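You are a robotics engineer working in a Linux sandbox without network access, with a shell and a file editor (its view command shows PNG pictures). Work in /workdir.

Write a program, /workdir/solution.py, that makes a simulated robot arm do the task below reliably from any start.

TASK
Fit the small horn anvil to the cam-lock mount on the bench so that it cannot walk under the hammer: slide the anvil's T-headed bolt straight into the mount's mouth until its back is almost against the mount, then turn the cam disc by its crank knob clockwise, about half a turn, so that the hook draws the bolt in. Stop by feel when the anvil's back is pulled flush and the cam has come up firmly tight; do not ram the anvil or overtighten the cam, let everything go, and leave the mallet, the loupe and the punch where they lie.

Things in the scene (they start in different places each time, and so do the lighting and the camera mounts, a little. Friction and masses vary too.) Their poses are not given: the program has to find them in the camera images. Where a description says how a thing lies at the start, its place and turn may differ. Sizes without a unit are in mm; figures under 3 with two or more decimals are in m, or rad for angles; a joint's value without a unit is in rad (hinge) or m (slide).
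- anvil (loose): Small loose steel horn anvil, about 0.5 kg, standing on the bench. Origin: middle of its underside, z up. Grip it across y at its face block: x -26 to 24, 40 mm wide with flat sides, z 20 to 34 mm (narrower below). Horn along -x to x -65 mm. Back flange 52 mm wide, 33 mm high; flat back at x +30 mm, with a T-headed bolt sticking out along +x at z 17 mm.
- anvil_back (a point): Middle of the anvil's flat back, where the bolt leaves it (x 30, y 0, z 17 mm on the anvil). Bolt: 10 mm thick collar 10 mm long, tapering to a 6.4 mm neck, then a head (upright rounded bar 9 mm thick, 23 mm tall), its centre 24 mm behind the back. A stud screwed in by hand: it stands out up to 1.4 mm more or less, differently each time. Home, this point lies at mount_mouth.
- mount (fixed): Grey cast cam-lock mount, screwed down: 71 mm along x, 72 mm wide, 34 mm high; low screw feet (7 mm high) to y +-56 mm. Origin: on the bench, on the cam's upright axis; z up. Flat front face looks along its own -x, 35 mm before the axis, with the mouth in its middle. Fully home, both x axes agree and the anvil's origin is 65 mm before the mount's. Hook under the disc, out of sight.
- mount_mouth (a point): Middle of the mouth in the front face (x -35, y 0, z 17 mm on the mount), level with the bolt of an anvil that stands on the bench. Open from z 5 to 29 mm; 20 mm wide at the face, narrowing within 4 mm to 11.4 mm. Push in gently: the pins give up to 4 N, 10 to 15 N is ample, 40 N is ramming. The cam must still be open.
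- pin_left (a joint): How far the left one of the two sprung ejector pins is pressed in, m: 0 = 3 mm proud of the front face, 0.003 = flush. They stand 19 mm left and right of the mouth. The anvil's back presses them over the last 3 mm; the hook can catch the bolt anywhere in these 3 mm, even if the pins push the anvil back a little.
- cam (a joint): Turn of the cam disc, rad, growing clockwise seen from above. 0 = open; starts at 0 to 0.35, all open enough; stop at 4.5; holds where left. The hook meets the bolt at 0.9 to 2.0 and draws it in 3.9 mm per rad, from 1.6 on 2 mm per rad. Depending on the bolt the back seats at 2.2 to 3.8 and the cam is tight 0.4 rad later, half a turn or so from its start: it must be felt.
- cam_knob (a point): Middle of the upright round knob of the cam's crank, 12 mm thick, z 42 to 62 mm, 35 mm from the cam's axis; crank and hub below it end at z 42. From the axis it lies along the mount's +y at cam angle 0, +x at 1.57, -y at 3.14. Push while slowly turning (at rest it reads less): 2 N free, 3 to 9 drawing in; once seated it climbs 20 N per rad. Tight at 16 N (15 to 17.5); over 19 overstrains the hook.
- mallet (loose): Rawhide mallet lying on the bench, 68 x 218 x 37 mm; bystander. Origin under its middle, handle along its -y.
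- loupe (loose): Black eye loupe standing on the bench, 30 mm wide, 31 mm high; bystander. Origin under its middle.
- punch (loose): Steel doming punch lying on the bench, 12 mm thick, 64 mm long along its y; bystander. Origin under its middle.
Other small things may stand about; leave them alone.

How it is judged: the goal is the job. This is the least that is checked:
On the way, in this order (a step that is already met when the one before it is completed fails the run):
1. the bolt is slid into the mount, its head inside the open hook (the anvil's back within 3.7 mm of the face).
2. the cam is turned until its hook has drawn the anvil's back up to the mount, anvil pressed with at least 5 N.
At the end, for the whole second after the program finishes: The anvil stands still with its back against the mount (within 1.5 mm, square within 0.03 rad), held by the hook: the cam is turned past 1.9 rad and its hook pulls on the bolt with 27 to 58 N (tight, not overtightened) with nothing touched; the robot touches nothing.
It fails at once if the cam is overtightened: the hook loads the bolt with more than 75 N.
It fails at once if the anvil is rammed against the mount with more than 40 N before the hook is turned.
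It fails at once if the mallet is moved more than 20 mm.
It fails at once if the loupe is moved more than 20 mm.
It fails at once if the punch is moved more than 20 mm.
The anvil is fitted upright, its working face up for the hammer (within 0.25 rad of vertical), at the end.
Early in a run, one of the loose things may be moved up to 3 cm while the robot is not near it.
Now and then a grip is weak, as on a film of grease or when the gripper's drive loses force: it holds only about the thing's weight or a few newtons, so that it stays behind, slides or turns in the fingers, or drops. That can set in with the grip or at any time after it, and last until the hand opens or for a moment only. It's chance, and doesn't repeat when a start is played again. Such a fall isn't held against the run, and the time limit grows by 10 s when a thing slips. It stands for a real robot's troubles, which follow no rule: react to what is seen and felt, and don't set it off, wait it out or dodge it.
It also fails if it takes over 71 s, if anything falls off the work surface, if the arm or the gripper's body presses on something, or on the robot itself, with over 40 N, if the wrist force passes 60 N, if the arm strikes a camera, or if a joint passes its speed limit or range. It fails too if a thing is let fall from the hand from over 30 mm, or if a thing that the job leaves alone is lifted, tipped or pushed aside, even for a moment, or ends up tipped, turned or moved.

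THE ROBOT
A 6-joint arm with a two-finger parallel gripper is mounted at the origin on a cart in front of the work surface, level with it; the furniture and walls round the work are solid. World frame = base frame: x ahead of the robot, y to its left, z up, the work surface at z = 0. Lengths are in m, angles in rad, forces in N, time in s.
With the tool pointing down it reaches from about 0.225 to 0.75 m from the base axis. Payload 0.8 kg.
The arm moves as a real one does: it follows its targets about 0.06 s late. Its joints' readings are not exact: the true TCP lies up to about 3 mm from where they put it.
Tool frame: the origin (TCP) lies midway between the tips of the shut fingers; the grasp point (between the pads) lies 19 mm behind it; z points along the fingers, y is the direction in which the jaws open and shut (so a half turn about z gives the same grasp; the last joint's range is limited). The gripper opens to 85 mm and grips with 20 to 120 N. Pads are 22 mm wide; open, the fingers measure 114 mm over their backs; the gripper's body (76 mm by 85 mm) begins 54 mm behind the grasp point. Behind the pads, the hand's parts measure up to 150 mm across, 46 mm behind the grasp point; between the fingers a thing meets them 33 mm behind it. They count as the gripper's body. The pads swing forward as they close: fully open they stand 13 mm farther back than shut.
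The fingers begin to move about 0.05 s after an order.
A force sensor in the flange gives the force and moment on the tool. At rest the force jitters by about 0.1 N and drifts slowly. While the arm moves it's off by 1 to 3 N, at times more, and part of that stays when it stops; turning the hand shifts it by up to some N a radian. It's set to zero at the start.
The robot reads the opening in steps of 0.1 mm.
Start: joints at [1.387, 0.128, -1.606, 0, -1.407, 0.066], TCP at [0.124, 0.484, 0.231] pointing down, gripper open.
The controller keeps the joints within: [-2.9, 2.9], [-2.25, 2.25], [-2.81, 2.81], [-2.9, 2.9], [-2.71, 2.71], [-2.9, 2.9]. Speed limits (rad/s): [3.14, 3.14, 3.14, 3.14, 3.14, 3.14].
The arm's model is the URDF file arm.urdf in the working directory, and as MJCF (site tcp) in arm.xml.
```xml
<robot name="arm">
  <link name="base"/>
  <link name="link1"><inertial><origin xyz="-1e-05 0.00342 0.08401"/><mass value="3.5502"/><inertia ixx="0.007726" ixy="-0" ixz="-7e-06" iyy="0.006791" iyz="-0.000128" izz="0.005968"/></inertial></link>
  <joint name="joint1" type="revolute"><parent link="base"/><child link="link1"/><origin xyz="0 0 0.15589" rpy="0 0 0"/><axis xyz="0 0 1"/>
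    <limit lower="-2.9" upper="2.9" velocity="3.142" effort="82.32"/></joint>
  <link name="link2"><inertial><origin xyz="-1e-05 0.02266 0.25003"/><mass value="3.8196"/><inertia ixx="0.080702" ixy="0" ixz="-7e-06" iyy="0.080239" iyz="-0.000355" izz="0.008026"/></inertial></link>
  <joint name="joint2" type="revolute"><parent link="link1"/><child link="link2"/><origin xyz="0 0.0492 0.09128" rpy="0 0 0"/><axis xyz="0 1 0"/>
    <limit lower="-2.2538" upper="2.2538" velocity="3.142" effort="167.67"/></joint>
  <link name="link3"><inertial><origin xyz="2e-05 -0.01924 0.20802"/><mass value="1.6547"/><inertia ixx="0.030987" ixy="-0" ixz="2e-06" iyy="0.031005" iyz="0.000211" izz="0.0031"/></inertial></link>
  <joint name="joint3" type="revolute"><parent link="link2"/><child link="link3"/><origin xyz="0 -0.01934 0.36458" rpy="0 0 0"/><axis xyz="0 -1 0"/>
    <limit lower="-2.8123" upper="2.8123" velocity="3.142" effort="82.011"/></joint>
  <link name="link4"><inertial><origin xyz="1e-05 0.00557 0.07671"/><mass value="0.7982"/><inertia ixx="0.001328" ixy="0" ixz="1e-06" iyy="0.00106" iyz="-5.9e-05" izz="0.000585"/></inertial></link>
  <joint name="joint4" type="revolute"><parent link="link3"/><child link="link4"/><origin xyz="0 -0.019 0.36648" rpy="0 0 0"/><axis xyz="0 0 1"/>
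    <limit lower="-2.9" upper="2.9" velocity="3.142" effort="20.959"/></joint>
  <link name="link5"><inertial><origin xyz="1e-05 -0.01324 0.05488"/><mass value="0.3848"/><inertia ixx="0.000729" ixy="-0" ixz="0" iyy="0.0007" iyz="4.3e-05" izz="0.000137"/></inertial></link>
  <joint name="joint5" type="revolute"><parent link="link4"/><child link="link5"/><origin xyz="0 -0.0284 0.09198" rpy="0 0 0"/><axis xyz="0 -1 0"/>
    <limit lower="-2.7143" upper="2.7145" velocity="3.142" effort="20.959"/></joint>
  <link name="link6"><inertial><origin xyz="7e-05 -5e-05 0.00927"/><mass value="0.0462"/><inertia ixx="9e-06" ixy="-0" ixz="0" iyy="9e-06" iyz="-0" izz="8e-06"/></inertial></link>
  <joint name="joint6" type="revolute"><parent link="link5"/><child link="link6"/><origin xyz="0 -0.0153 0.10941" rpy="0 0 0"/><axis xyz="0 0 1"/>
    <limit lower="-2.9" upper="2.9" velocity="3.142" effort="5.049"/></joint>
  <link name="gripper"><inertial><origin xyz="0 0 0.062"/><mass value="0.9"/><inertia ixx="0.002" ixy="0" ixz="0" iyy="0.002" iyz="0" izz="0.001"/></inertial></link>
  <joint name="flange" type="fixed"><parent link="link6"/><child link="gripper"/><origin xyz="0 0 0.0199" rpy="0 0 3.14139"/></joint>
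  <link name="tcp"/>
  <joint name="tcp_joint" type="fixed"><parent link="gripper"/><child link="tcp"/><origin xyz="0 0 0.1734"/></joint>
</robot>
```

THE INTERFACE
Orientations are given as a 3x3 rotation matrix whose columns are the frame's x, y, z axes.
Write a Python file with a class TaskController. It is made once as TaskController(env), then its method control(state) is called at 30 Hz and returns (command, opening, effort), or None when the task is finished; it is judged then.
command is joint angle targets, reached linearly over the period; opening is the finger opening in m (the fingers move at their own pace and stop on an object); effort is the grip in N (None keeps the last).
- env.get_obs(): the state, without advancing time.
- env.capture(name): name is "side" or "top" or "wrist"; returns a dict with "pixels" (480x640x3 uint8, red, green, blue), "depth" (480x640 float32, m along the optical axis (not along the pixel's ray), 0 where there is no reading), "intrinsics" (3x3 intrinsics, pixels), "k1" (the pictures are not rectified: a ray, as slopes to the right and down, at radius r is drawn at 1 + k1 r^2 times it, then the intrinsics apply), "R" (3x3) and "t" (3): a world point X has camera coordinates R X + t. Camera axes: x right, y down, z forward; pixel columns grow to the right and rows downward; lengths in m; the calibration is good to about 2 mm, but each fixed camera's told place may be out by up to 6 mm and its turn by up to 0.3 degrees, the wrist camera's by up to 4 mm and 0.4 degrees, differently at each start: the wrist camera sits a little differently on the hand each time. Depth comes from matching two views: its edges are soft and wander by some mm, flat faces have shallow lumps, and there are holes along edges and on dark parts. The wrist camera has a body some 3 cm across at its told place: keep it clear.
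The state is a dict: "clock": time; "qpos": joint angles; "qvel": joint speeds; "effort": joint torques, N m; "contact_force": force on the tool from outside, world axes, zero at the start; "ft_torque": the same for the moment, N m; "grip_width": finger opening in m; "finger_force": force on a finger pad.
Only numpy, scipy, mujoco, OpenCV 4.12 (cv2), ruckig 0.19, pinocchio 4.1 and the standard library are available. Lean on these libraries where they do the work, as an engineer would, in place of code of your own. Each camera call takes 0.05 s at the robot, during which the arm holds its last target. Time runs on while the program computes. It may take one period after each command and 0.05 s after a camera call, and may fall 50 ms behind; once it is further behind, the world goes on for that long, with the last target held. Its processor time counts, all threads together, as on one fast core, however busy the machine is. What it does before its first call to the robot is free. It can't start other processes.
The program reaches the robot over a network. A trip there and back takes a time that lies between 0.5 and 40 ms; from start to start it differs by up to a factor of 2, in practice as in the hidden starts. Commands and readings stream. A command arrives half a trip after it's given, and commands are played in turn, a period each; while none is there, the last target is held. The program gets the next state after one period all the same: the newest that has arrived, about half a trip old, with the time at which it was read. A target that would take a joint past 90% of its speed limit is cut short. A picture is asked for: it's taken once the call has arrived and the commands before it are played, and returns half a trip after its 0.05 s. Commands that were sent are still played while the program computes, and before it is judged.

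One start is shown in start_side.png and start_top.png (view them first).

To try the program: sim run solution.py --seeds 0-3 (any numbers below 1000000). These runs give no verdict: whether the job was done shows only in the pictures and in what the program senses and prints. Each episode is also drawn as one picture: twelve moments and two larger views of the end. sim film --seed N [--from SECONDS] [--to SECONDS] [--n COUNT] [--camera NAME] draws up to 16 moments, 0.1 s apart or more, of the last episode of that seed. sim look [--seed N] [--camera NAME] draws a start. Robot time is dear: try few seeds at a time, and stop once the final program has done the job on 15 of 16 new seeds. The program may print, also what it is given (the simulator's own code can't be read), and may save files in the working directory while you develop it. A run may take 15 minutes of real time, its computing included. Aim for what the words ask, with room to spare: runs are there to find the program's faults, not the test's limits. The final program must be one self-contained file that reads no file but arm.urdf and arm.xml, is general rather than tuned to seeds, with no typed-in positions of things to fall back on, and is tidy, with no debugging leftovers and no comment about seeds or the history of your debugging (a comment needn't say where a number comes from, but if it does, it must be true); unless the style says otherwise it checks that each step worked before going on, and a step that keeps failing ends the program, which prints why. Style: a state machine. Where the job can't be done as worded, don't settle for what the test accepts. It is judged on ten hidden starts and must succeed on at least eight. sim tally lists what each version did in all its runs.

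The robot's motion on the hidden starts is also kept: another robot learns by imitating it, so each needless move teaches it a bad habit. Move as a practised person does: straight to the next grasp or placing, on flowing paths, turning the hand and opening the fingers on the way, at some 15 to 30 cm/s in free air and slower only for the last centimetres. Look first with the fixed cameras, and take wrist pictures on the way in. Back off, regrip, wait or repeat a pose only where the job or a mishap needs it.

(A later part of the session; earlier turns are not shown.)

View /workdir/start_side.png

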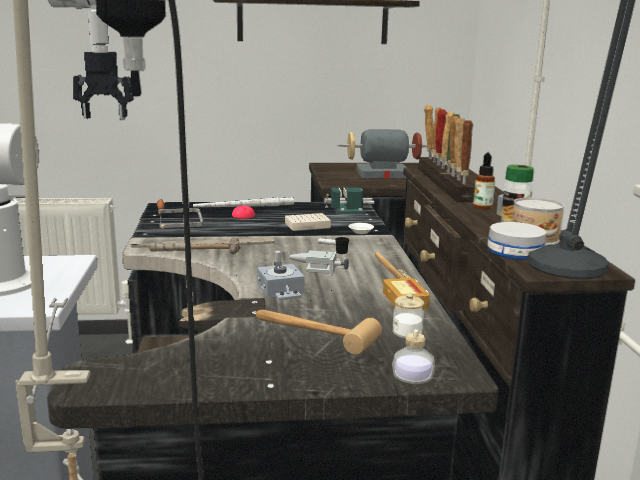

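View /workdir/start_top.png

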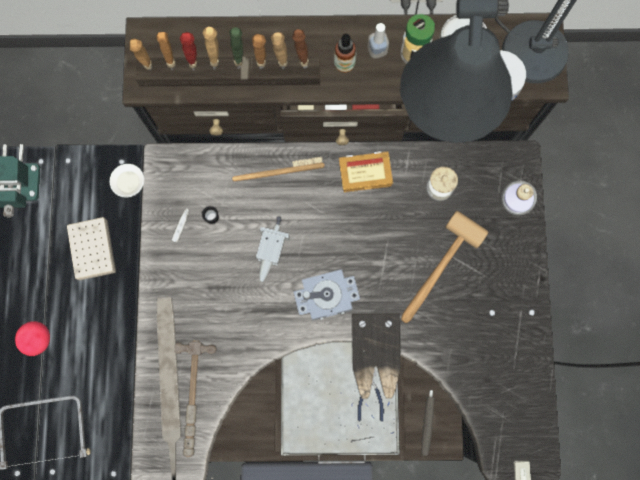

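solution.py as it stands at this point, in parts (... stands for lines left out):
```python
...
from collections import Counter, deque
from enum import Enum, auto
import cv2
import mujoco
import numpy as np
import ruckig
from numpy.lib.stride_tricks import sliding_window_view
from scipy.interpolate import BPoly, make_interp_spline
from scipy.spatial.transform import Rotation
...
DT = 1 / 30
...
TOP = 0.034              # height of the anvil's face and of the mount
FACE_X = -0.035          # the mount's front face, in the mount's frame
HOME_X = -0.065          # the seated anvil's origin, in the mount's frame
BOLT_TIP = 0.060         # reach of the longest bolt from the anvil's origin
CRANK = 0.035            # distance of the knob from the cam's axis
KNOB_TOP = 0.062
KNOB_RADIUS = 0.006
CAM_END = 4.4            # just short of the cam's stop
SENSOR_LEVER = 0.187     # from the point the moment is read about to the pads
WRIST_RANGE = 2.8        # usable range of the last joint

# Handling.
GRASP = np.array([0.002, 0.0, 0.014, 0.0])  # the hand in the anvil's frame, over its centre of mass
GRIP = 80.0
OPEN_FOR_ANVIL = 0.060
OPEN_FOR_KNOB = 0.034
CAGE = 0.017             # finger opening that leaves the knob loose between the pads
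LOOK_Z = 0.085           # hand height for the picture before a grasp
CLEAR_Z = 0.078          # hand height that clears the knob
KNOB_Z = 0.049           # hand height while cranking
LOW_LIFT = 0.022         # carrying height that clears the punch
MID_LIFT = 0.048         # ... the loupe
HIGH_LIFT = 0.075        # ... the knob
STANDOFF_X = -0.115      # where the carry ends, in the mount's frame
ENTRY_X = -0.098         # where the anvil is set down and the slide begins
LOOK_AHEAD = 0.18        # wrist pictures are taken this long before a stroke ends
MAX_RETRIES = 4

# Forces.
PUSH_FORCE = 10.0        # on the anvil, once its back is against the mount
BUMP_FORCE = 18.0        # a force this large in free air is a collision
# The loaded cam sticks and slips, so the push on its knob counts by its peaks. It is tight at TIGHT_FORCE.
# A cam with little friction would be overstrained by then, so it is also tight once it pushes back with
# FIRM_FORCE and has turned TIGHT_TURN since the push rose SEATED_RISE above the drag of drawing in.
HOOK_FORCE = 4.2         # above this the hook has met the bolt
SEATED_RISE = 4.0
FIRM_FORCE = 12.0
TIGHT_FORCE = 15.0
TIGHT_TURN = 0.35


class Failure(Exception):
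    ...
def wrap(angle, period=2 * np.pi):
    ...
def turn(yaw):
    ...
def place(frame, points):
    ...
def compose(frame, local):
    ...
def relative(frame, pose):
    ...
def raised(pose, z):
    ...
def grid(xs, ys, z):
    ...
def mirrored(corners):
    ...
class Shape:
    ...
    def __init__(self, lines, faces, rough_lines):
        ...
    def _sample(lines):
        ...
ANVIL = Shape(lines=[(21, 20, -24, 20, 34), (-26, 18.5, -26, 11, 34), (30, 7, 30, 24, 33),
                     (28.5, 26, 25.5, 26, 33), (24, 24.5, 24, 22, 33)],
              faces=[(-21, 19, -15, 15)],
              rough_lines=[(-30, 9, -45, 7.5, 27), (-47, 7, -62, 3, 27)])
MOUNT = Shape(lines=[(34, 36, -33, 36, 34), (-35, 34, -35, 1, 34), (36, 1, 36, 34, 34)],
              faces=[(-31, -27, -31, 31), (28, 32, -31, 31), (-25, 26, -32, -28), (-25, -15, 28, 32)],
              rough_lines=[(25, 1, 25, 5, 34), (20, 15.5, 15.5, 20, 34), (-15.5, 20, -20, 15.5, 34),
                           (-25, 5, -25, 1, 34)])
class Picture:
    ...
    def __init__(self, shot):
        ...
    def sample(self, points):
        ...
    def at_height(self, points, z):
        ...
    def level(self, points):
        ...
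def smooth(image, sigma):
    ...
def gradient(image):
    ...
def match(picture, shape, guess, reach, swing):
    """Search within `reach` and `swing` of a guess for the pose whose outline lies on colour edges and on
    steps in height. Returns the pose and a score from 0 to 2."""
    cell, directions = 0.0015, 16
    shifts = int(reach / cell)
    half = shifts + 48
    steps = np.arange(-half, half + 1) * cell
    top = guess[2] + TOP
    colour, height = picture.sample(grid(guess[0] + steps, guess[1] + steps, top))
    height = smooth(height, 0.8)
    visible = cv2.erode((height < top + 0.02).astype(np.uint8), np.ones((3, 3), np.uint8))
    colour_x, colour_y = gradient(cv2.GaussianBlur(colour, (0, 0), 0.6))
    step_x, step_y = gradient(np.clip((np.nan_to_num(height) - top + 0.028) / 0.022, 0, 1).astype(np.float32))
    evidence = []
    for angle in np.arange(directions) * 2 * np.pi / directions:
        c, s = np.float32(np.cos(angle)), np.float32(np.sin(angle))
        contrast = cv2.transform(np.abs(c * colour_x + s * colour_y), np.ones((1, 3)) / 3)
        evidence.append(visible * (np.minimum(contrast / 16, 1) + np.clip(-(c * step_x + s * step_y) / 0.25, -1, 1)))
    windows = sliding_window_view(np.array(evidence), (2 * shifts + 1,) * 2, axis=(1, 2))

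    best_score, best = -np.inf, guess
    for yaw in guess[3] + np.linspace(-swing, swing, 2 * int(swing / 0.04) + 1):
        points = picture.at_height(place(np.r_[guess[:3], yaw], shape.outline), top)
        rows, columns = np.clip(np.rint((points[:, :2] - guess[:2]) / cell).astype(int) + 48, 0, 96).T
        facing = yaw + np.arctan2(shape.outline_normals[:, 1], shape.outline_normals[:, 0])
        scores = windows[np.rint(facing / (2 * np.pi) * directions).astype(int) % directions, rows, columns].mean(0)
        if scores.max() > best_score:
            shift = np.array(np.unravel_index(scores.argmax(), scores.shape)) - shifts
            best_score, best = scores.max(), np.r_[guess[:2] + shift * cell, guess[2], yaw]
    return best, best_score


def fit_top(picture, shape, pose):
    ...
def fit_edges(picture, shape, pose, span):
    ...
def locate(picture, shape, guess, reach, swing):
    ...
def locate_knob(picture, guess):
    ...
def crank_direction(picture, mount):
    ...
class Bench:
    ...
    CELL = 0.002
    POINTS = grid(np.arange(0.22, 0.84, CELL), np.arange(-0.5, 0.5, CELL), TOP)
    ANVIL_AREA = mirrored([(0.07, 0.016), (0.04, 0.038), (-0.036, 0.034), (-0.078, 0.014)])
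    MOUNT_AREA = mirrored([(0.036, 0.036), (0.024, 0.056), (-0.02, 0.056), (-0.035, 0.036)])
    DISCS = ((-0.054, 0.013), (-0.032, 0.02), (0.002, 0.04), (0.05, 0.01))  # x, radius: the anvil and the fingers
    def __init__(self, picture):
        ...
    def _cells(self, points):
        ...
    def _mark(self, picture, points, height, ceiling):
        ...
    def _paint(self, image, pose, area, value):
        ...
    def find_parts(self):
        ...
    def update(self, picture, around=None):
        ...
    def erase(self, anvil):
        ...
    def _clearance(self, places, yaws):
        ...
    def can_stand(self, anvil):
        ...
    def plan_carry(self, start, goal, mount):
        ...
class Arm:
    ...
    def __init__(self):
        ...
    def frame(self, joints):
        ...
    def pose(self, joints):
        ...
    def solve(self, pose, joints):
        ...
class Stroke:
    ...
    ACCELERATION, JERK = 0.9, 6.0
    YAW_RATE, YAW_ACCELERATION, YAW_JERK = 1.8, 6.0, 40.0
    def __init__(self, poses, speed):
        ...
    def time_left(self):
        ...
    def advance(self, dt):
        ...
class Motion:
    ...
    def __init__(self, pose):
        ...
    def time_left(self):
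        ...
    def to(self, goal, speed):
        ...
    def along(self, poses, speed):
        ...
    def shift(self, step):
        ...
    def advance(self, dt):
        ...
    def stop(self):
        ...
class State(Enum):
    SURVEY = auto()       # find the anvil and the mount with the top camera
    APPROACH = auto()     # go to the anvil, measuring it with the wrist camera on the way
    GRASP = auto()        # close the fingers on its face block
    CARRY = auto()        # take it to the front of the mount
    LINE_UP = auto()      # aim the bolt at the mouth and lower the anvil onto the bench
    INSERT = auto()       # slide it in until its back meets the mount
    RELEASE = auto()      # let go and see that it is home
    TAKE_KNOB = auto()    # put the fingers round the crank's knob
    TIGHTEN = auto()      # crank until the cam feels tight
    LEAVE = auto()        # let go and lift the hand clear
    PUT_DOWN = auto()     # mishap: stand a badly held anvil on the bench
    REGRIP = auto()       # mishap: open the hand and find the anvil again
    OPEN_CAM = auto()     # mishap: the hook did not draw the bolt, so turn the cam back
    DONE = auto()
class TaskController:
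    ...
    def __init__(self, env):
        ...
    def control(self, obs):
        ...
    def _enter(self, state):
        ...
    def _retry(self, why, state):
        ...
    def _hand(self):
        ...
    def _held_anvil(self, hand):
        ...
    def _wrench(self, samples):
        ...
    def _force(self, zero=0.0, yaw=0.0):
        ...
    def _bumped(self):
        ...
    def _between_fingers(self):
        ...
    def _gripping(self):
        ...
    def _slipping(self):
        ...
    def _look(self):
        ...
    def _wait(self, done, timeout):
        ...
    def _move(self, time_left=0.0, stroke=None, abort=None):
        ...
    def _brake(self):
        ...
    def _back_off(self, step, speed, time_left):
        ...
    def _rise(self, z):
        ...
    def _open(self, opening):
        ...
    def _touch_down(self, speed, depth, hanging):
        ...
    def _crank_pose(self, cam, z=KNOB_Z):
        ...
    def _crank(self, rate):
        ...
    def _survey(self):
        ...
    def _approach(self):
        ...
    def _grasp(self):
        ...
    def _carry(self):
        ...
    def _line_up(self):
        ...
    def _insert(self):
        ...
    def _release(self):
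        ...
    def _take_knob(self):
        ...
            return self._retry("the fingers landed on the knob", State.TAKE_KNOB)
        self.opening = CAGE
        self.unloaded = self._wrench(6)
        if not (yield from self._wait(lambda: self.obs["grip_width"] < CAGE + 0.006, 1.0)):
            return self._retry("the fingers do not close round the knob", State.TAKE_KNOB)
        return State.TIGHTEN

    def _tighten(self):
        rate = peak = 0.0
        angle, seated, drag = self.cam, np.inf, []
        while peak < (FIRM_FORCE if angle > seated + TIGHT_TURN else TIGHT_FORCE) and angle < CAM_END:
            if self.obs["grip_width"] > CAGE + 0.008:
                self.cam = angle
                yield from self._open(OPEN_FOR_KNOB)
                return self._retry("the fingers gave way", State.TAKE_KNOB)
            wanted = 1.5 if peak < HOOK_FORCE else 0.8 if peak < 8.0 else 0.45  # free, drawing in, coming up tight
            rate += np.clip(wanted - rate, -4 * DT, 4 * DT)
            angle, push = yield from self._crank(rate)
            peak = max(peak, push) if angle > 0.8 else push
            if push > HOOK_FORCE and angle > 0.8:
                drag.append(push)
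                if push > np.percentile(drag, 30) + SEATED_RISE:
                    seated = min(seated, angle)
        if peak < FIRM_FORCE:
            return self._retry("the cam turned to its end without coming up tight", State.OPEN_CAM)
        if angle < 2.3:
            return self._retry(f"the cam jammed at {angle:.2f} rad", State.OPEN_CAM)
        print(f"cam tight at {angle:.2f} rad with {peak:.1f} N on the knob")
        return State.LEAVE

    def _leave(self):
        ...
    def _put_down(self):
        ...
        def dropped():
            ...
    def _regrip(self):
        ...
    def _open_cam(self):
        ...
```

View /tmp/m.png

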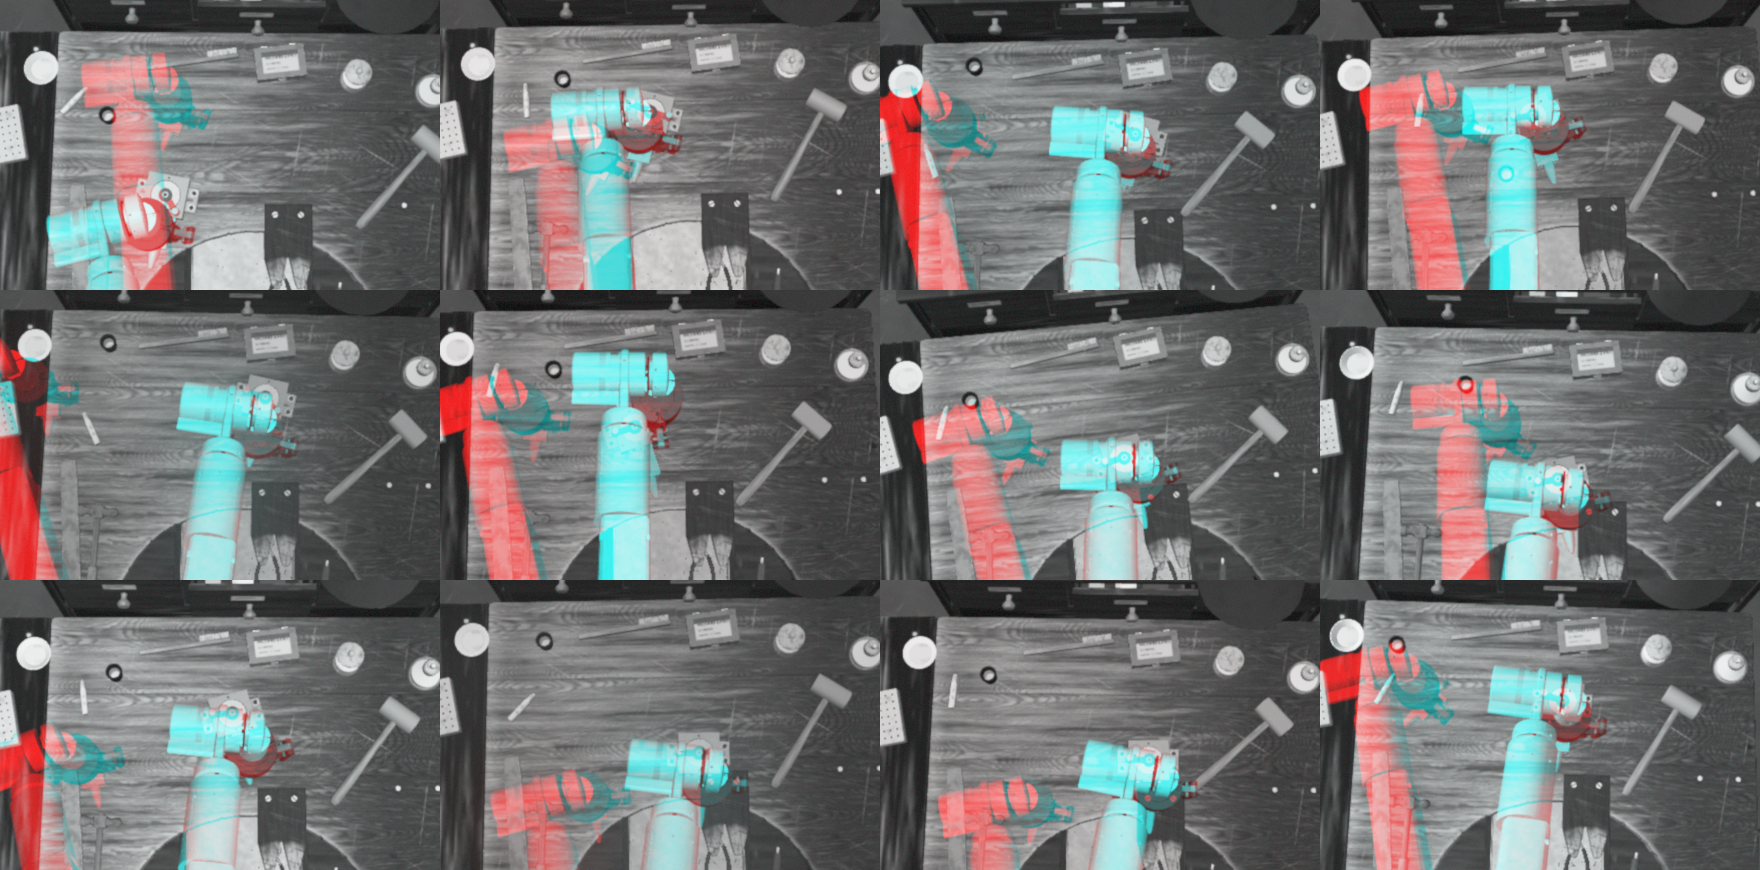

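```bash
cd /workdir; python - <<'E'
s=open('solution.py').read()
def rep(a,b):
    global s
    assert s.count(a)==1,(s.count(a),a); s=s.replace(a,b)
s=s.replace('HOOK_FORCE','DRAW_FORCE')
rep("DRAW_FORCE = 4.2         # above this the hook has met the bolt","DRAW_FORCE = 4.2         # a push above this shows that the hook has met the bolt")
rep("    half = shifts + 48\n","    extent = 48  # cells from a part's origin that cover its outline\n    half = shifts + extent\n")
rep(".astype(int) + 48, 0, 96).T",".astype(int) + extent, 0, 2 * extent).T")
rep('''    def _tighten(self):
''','''    def _tighten(self):
        """Crank, slowing as the push grows. The push counts only where the hook can have met the bolt."""
''')
rep('''            peak = max(peak, push) if angle > 0.8 else push
            if push > DRAW_FORCE and angle > 0.8:''','''            peak = max(peak, push) if angle > HOOK_START else push
            if push > DRAW_FORCE and angle > HOOK_START:''')
rep("if angle < 2.3:","if angle < EARLIEST_TIGHT:")
rep("CAM_END = 4.4 ","HOOK_START = 0.8         # cam angle before which the hook never meets the bolt\nEARLIEST_TIGHT = 2.3     # a cam that is hard to turn before this has jammed\nCAM_END = 4.4 ")
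open('solution.py','w').write(s)
E
awk 'length>120' solution.py; sed -n 315,480p solution.py; sim run solution.py --seeds 100-107
```

```text
        self.void = ~(self.height > -0.012)
        self.blocked = np.zeros(self.void.shape, np.uint8)
        self.room = None  # distance from each cell to the nearest obstacle
        self._mark(picture, self.POINTS, self.height, 0.15)

    def _cells(self, points):
        index = np.rint((points[..., :2] - self.POINTS[0, 0, :2]) / self.CELL).astype(int)
        return tuple(np.clip(index[..., k], 0, self.POINTS.shape[k] - 1) for k in (0, 1))

    def _mark(self, picture, points, height, ceiling):
        seen = (height > 0.016) & (height < ceiling)
        self.blocked[self._cells(picture.at_height(points[seen], height[seen]))] = 1

    def _paint(self, image, pose, area, value):
        cv2.fillConvexPoly(image, np.c_[self._cells(place(pose, area))[::-1]].astype(np.int32), value)

    def find_parts(self):
        """Rough poses of the anvil and the mount: the grey blobs of their height that fit their outlines best."""
        count, labels, stats, centres = cv2.connectedComponentsWithStats((self.height > 0.02).astype(np.uint8))
        anvils, mounts = [], []
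        for i in range(1, count):
            area = stats[i, cv2.CC_STAT_AREA] * self.CELL ** 2
            if not 0.0015 < area < 0.010:
                continue
            blob = labels == i
            colour = np.median(self.colour[blob], axis=0)
            if np.ptp(colour) > 0.3 * colour.max() or not 0.026 < np.percentile(self.height[blob], 70) < 0.046:
                continue
            guess = np.r_[self.POINTS[0, 0, :2] + centres[i, ::-1] * self.CELL, 0, 0]
            if area < 0.0046:
                anvils.append(match(self.picture, ANVIL, guess, 0.018, np.pi))
            if area > 0.0036:
                mounts.append(match(self.picture, MOUNT, guess, 0.018, np.pi / 4))
        anvil, anvil_score = max(anvils, key=lambda found: found[1], default=(None, 0))
        mount, mount_score = max(mounts, key=lambda found: found[1], default=(None, 0))
        if mount is not None:
            # The body is square; the open crank, which lies near the mount's +y, tells its front.
            by_crank = crank_direction(self.picture, mount) - np.pi / 2 + 0.17
            mount[3] = wrap(by_crank + wrap(mount[3] - by_crank, np.pi / 2))
        return anvil if anvil_score > 0.9 else None, mount if mount_score > 0.6 else None

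    def update(self, picture, around=None):
        """Add what a later picture shows standing on the bench (or just `around` a point), but not the robot."""
        if around is None:
            picture.level(self.POINTS[::4, ::4])
            points = self.POINTS
        else:
            row, column = self._cells(around)
            points = self.POINTS[max(row - 75, 0):row + 75, max(column - 75, 0):column + 75]
        height = smooth(picture.sample(points)[1], 1.2)
        robot = cv2.dilate((~(height < 0.045)).astype(np.uint8), np.ones((11, 11), np.uint8))
        self._mark(picture, points, np.where(robot, np.nan, height), 0.045)

    def erase(self, anvil):
        """Take the anvil itself off the map."""
        self._paint(self.blocked, anvil, self.ANVIL_AREA, 0)

    def _clearance(self, places, yaws):
        heading = np.stack([np.cos(yaws), np.sin(yaws)], -1)
        return np.min([self.room[self._cells(places + x * heading)] - radius for x, radius in self.DISCS], axis=0)

    def can_stand(self, anvil):
        """Whether the anvil can be put down here."""
        feet = place(anvil, [[-0.02, -0.02, 0], [-0.02, 0.02, 0], [0, 0, 0]])
        return not self.void[self._cells(feet)].any() and self._clearance(anvil[:2], anvil[3]) > 0

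    def plan_carry(self, start, goal, mount):
        """A short curve for the anvil, as poses on the bench, and the lift it needs. It goes low and round
        things if it can, so that a slipping anvil has little way to fall."""
        blocked = cv2.morphologyEx(self.blocked, cv2.MORPH_CLOSE, np.ones((3, 3), np.uint8))
        blocked = cv2.morphologyEx(blocked, cv2.MORPH_OPEN, np.ones((3, 3), np.uint8))
        self._paint(blocked, mount, self.MOUNT_AREA, 1)
        self.room = cv2.distanceTransform(1 - blocked, cv2.DIST_L2, 5) * self.CELL

        chord = goal[:2] - start[:2]
        bulges = np.linspace(-0.9, 0.9, 19)
        first, second = (bulge.reshape(-1, 1) * [-chord[1], chord[0]] for bulge in np.meshgrid(bulges, bulges))
        controls = np.array([start[:2] + 0 * first, start[:2] + chord / 5 + first,
                             goal[:2] - chord / 5 + second, goal[:2] + 0 * second])
        along = np.linspace(0, 1, 31)
        paths = BPoly(controls[:, None], [0, 1])(along)
        yaws = start[3] + wrap(goal[3] - start[3]) * along
        clearance = self._clearance(paths, yaws[:, None])
        strides = np.linalg.norm(np.diff(paths, axis=0), axis=2)
        risk = 2 * self.void[self._cells(paths)] + 8 * np.maximum(1 - clearance / 0.022, 0) ** 2
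        cost = (strides * (1 + risk[1:])).sum(0)
        # Keep 12 mm from everything, except near an end that lies closer than that to something.
        near_ends = [clearance[end] - 0.003 + 0.1 * np.linalg.norm(paths - paths[end], axis=2) for end in (0, -1)]
        cost[(clearance < np.minimum(0.012, np.minimum(*near_ends))).any(0)] = np.inf
        if np.isfinite(cost.min()):
            return np.c_[paths[:, cost.argmin()], 0 * yaws, yaws], LOW_LIFT
        straight = np.c_[paths[:, len(cost) // 2], 0 * yaws, yaws]
        over_crank = any(np.linalg.norm(place(pose, [x, 0, 0]) - mount[:3]) < CRANK + 0.015 + radius
                         for pose in straight for x, radius in self.DISCS)
        return straight, HIGH_LIFT if over_crank else MID_LIFT


# ---------------------------------------------------------------- motion

class Arm:
    """Kinematics of the arm with the hand pointing down."""

    def __init__(self):
        self.model = mujoco.MjModel.from_xml_path("arm.xml")
        self.data = mujoco.MjData(self.model)
        self.site = self.model.site("tcp").id

    def frame(self, joints):
        self.data.qpos[:] = joints
        mujoco.mj_kinematics(self.model, self.data)
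        return self.data.site_xpos[self.site].copy(), self.data.site_xmat[self.site].reshape(3, 3).copy()

    def pose(self, joints):
        position, rotation = self.frame(joints)
        return np.r_[position, np.arctan2(rotation[1, 0], rotation[0, 0])]

    def solve(self, pose, joints):
        wanted = turn(pose[3]) * [1, -1, -1]
        jacobian = np.zeros((6, 6))
        for _ in range(3):
            position, rotation = self.frame(joints)
            mujoco.mj_comPos(self.model, self.data)
            mujoco.mj_jacSite(self.model, self.data, jacobian[:3], jacobian[3:], self.site)
            error = np.r_[pose[:3] - position, Rotation.from_matrix(wanted @ rotation.T).as_rotvec()]
            joints = joints + np.linalg.solve(jacobian.T @ jacobian + 1e-6 * np.eye(6), jacobian.T @ error)
        return joints


class Stroke:
    """A jerk-limited displacement of the hand from rest to rest, along a line or through a row of poses."""
    ACCELERATION, JERK = 0.9, 6.0
    YAW_RATE, YAW_ACCELERATION, YAW_JERK = 1.8, 6.0, 40.0

    def __init__(self, poses, speed):
        poses = np.asarray(poses) - poses[0]
        strides = np.linalg.norm(np.diff(poses[:, :3], axis=0), axis=1) + 1e-7
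        length, angle = strides.sum(), abs(poses[-1, 3]) + 1e-7
        self.curve = make_interp_spline(np.r_[0, strides.cumsum()] / length, poses, k=min(3, len(poses) - 1))
        request = ruckig.InputParameter(1)
        request.target_position = [1.0]
        request.max_velocity = [min(speed / length, self.YAW_RATE / angle, 10)]
        request.max_acceleration = [min(self.ACCELERATION / length, self.YAW_ACCELERATION / angle, 100)]
        request.max_jerk = [min(self.JERK / length, self.YAW_JERK / angle, 1000)]
        self.profile = ruckig.Trajectory(1)
        ruckig.Ruckig(1).calculate(request, self.profile)
        self.time = 0.0

    @property
    def time_left(self):
        return self.profile.duration - self.time

    def advance(self, dt):
        before = self.curve(self.profile.at_time(self.time)[0][0])
        self.time = min(self.time + dt, self.profile.duration)
        return self.curve(self.profile.at_time(self.time)[0][0]) - before


class Motion:
    """The commanded pose of the hand. Strokes that overlap in time add up, which rounds the corners."""

    def __init__(self, pose):
        self.pose, self.goal = pose.copy(), pose.copy()
        self.strokes = []

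    @property
    def time_left(self):
seed 100: ran (16.21 s)
  peaks (forces smoothed over 0.04 s; joint_speed as a share of its limit): {'wrist_N': 16.34, 'joint_speed': 0.55}
  printed:
    cam tight at 3.15 rad with 14.1 N on the knob
    done: gap 0.2 mm, 0.003 rad off square
seed 101: ran (9.91 s)
  peaks (forces smoothed over 0.04 s; joint_speed as a share of its limit): {'wrist_N': 16.71, 'joint_speed': 0.29}
  printed:
    5.9 s, LINE_UP: the grip gave way, or the anvil bumped; going to PUT_DOWN
    6.6 s, APPROACH: no upright anvil in the wrist picture; going to APPROACH
    7.1 s, APPROACH: no upright anvil in the wrist picture; going to APPROACH
    7.6 s, APPROACH: no upright anvil in the wrist picture; going to APPROACH
    8.1 s, APPROACH: no upright anvil in the wrist picture; going to APPROACH
    FAILED in APPROACH: no upright anvil in the wrist picture, after 4 retries
seed 102: ran (15.38 s)
  peaks (forces smoothed over 0.04 s; joint_speed as a share of its limit): {'wrist_N': 15.74, 'joint_speed': 0.54}
  printed:
    cam tight at 3.15 rad with 12.8 N on the knob
    done: gap 1.0 mm, 0.005 rad off square
seed 103: ran (10.27 s)
  peaks (forces smoothed over 0.04 s; joint_speed as a share of its limit): {'wrist_N': 18.0, 'joint_speed': 0.24}
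  printed:
    6.3 s, LINE_UP: the grip gave way, or the anvil bumped; going to PUT_DOWN
    7.0 s, APPROACH: no upright anvil in the wrist picture; going to APPROACH
    7.5 s, APPROACH: no upright anvil in the wrist picture; going to APPROACH
    8.0 s, APPROACH: no upright anvil in the wrist picture; going to APPROACH
    8.5 s, APPROACH: no upright anvil in the wrist picture; going to APPROACH
    FAILED in APPROACH: no upright anvil in the wrist picture, after 4 retries
seed 104: ran (17.71 s)
  peaks (forces smoothed over 0.04 s; joint_speed as a share of its limit): {'wrist_N': 14.24, 'joint_speed': 0.52}
  printed:
    3.6 s, CARRY: the grip gave way, or the anvil bumped; going to PUT_DOWN
    cam tight at 3.54 rad with 12.4 N on the knob
    done: gap 0.6 mm, 0.003 rad off square
seed 105: ran (15.67 s)
  peaks (forces smoothed over 0.04 s; joint_speed as a share of its limit): {'wrist_N': 17.05, 'joint_speed': 0.54}
  printed:
    cam tight at 3.27 rad with 14.4 N on the knob
    done: gap 0.2 mm, 0.002 rad off square
seed 106: ran (16.03 s, 0.05 s of it while the program computed)
  peaks (forces smoothed over 0.04 s; joint_speed as a share of its limit): {'wrist_N': 16.18, 'joint_speed': 0.54}
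  printed:
    cam tight at 2.86 rad with 13.5 N on the knob
    done: gap 0.8 mm, -0.002 rad off square
seed 107: ran (17.1 s)
  peaks (forces smoothed over 0.04 s; joint_speed as a share of its limit): {'wrist_N': 14.83, 'joint_speed': 0.53}
  printed:
    cam tight at 4.09 rad with 13.9 N on the knob
    done: gap 0.7 mm, 0.002 rad off square
seed 100 drawn, picture: /workdir/pics/film_38_100.png
seed 101 drawn, picture: /workdir/pics/film_38_101.png
seed 102 drawn, picture: /workdir/pics/film_38_102.png
seed 103 drawn, picture: /workdir/pics/film_38_103.png
seed 104 drawn, picture: /workdir/pics/film_38_104.png
seed 105 drawn, picture: /workdir/pics/film_38_105.png
seed 106 drawn, picture: /workdir/pics/film_38_106.png
seed 107 drawn, picture: /workdir/pics/film_38_107.png
8 run
```

View /workdir/pics/film_38_101.png

View /workdir/pics/film_38_103.png

```bash
cd /workdir; sim film --seed 101 --from 5.1 --to 6.6 --n 16 --camera wrist; sim film --seed 103 --from 5.5 --to 7.0 --n 16 --camera wrist
```

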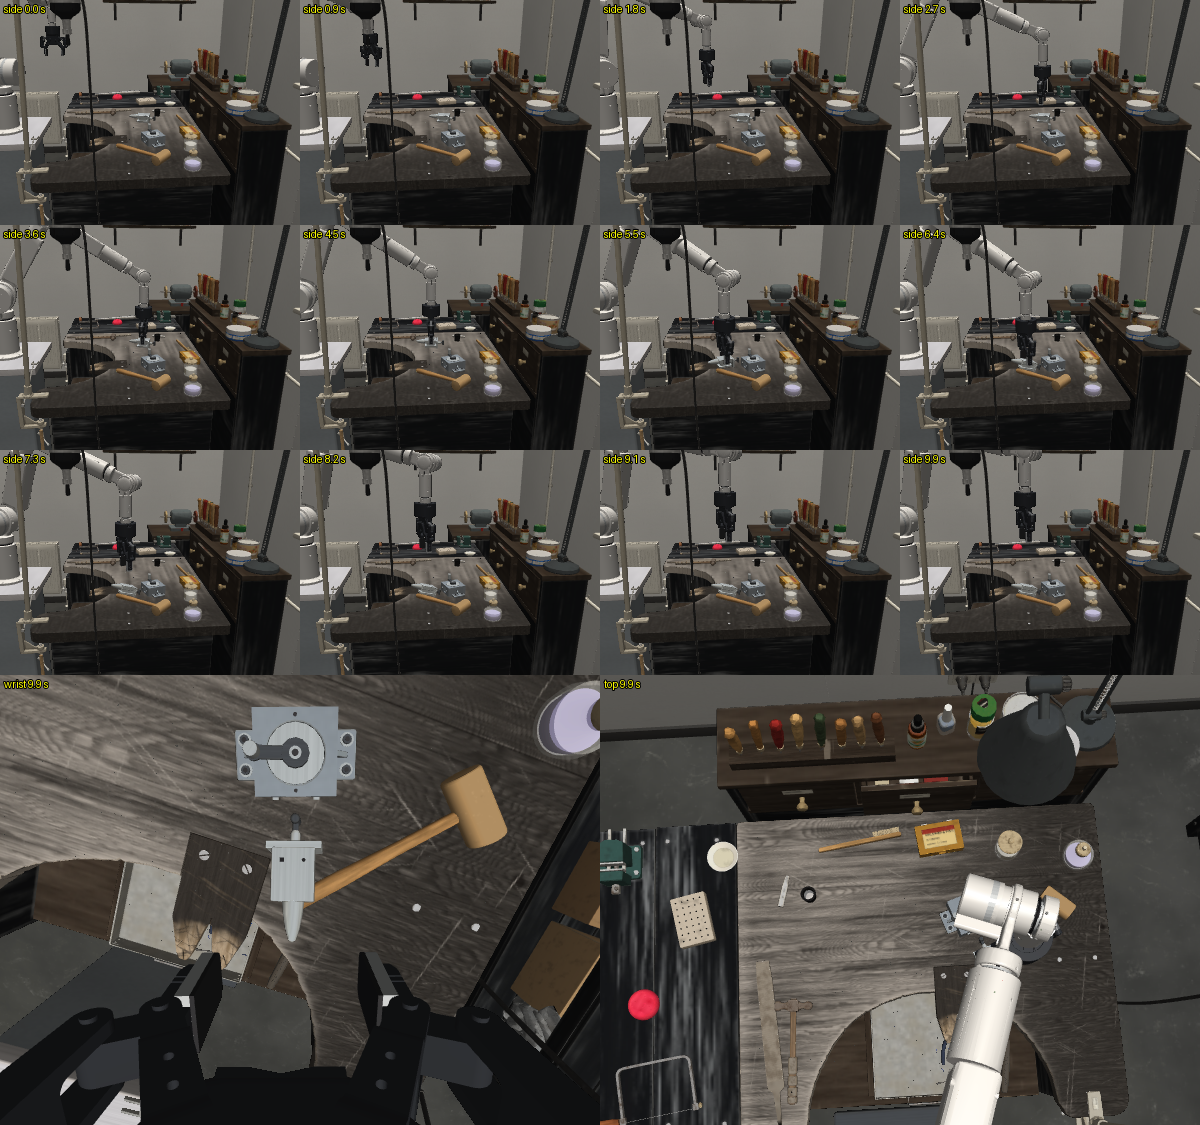

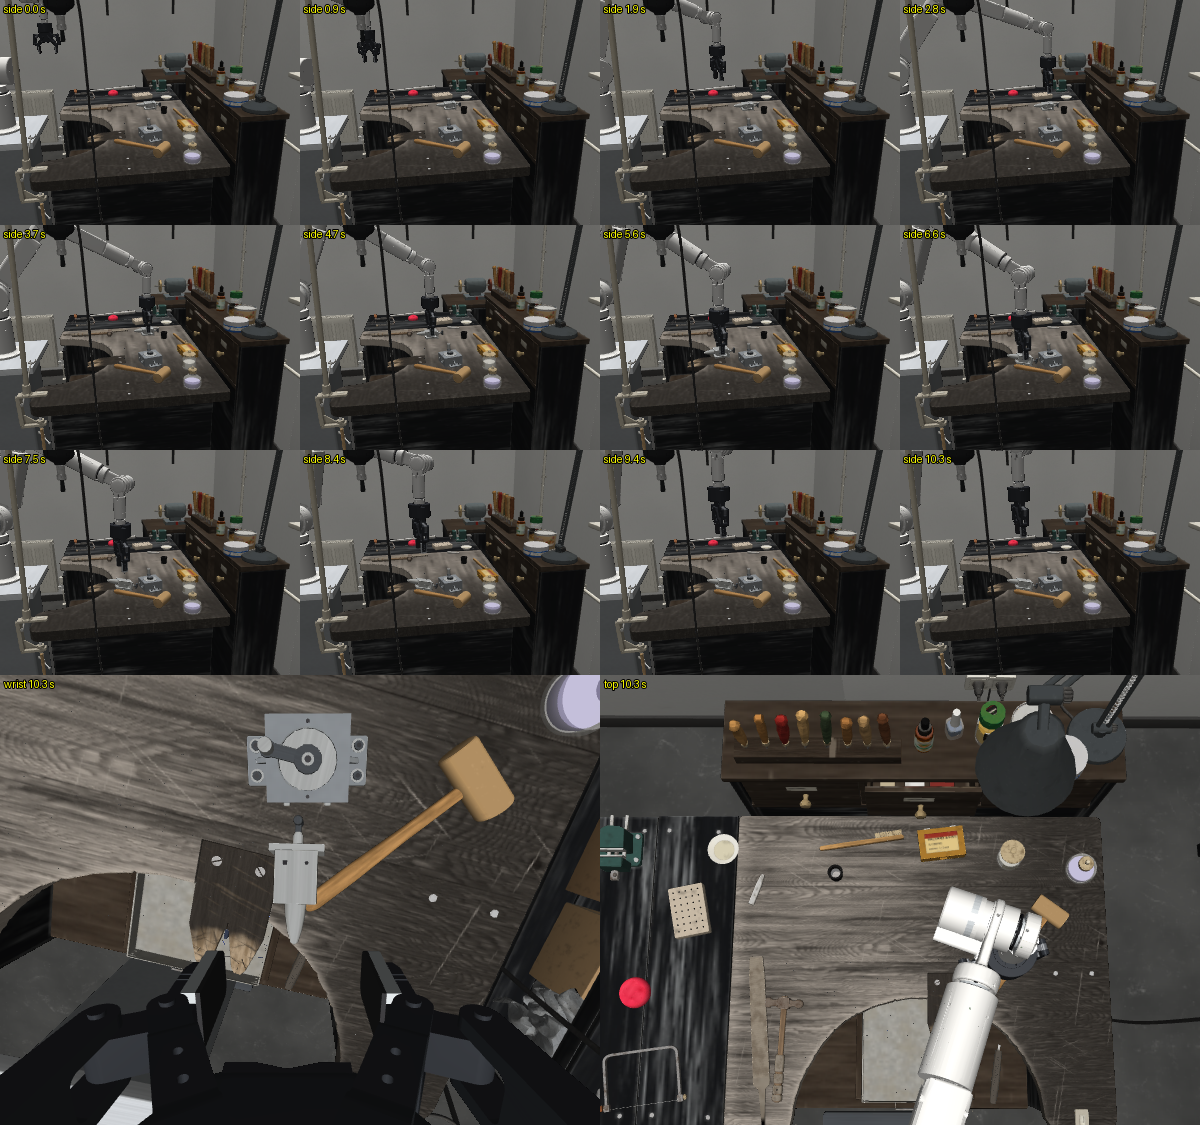

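```text
picture: /workdir/pics/part_1_101.png
picture: /workdir/pics/part_2_103.png
```

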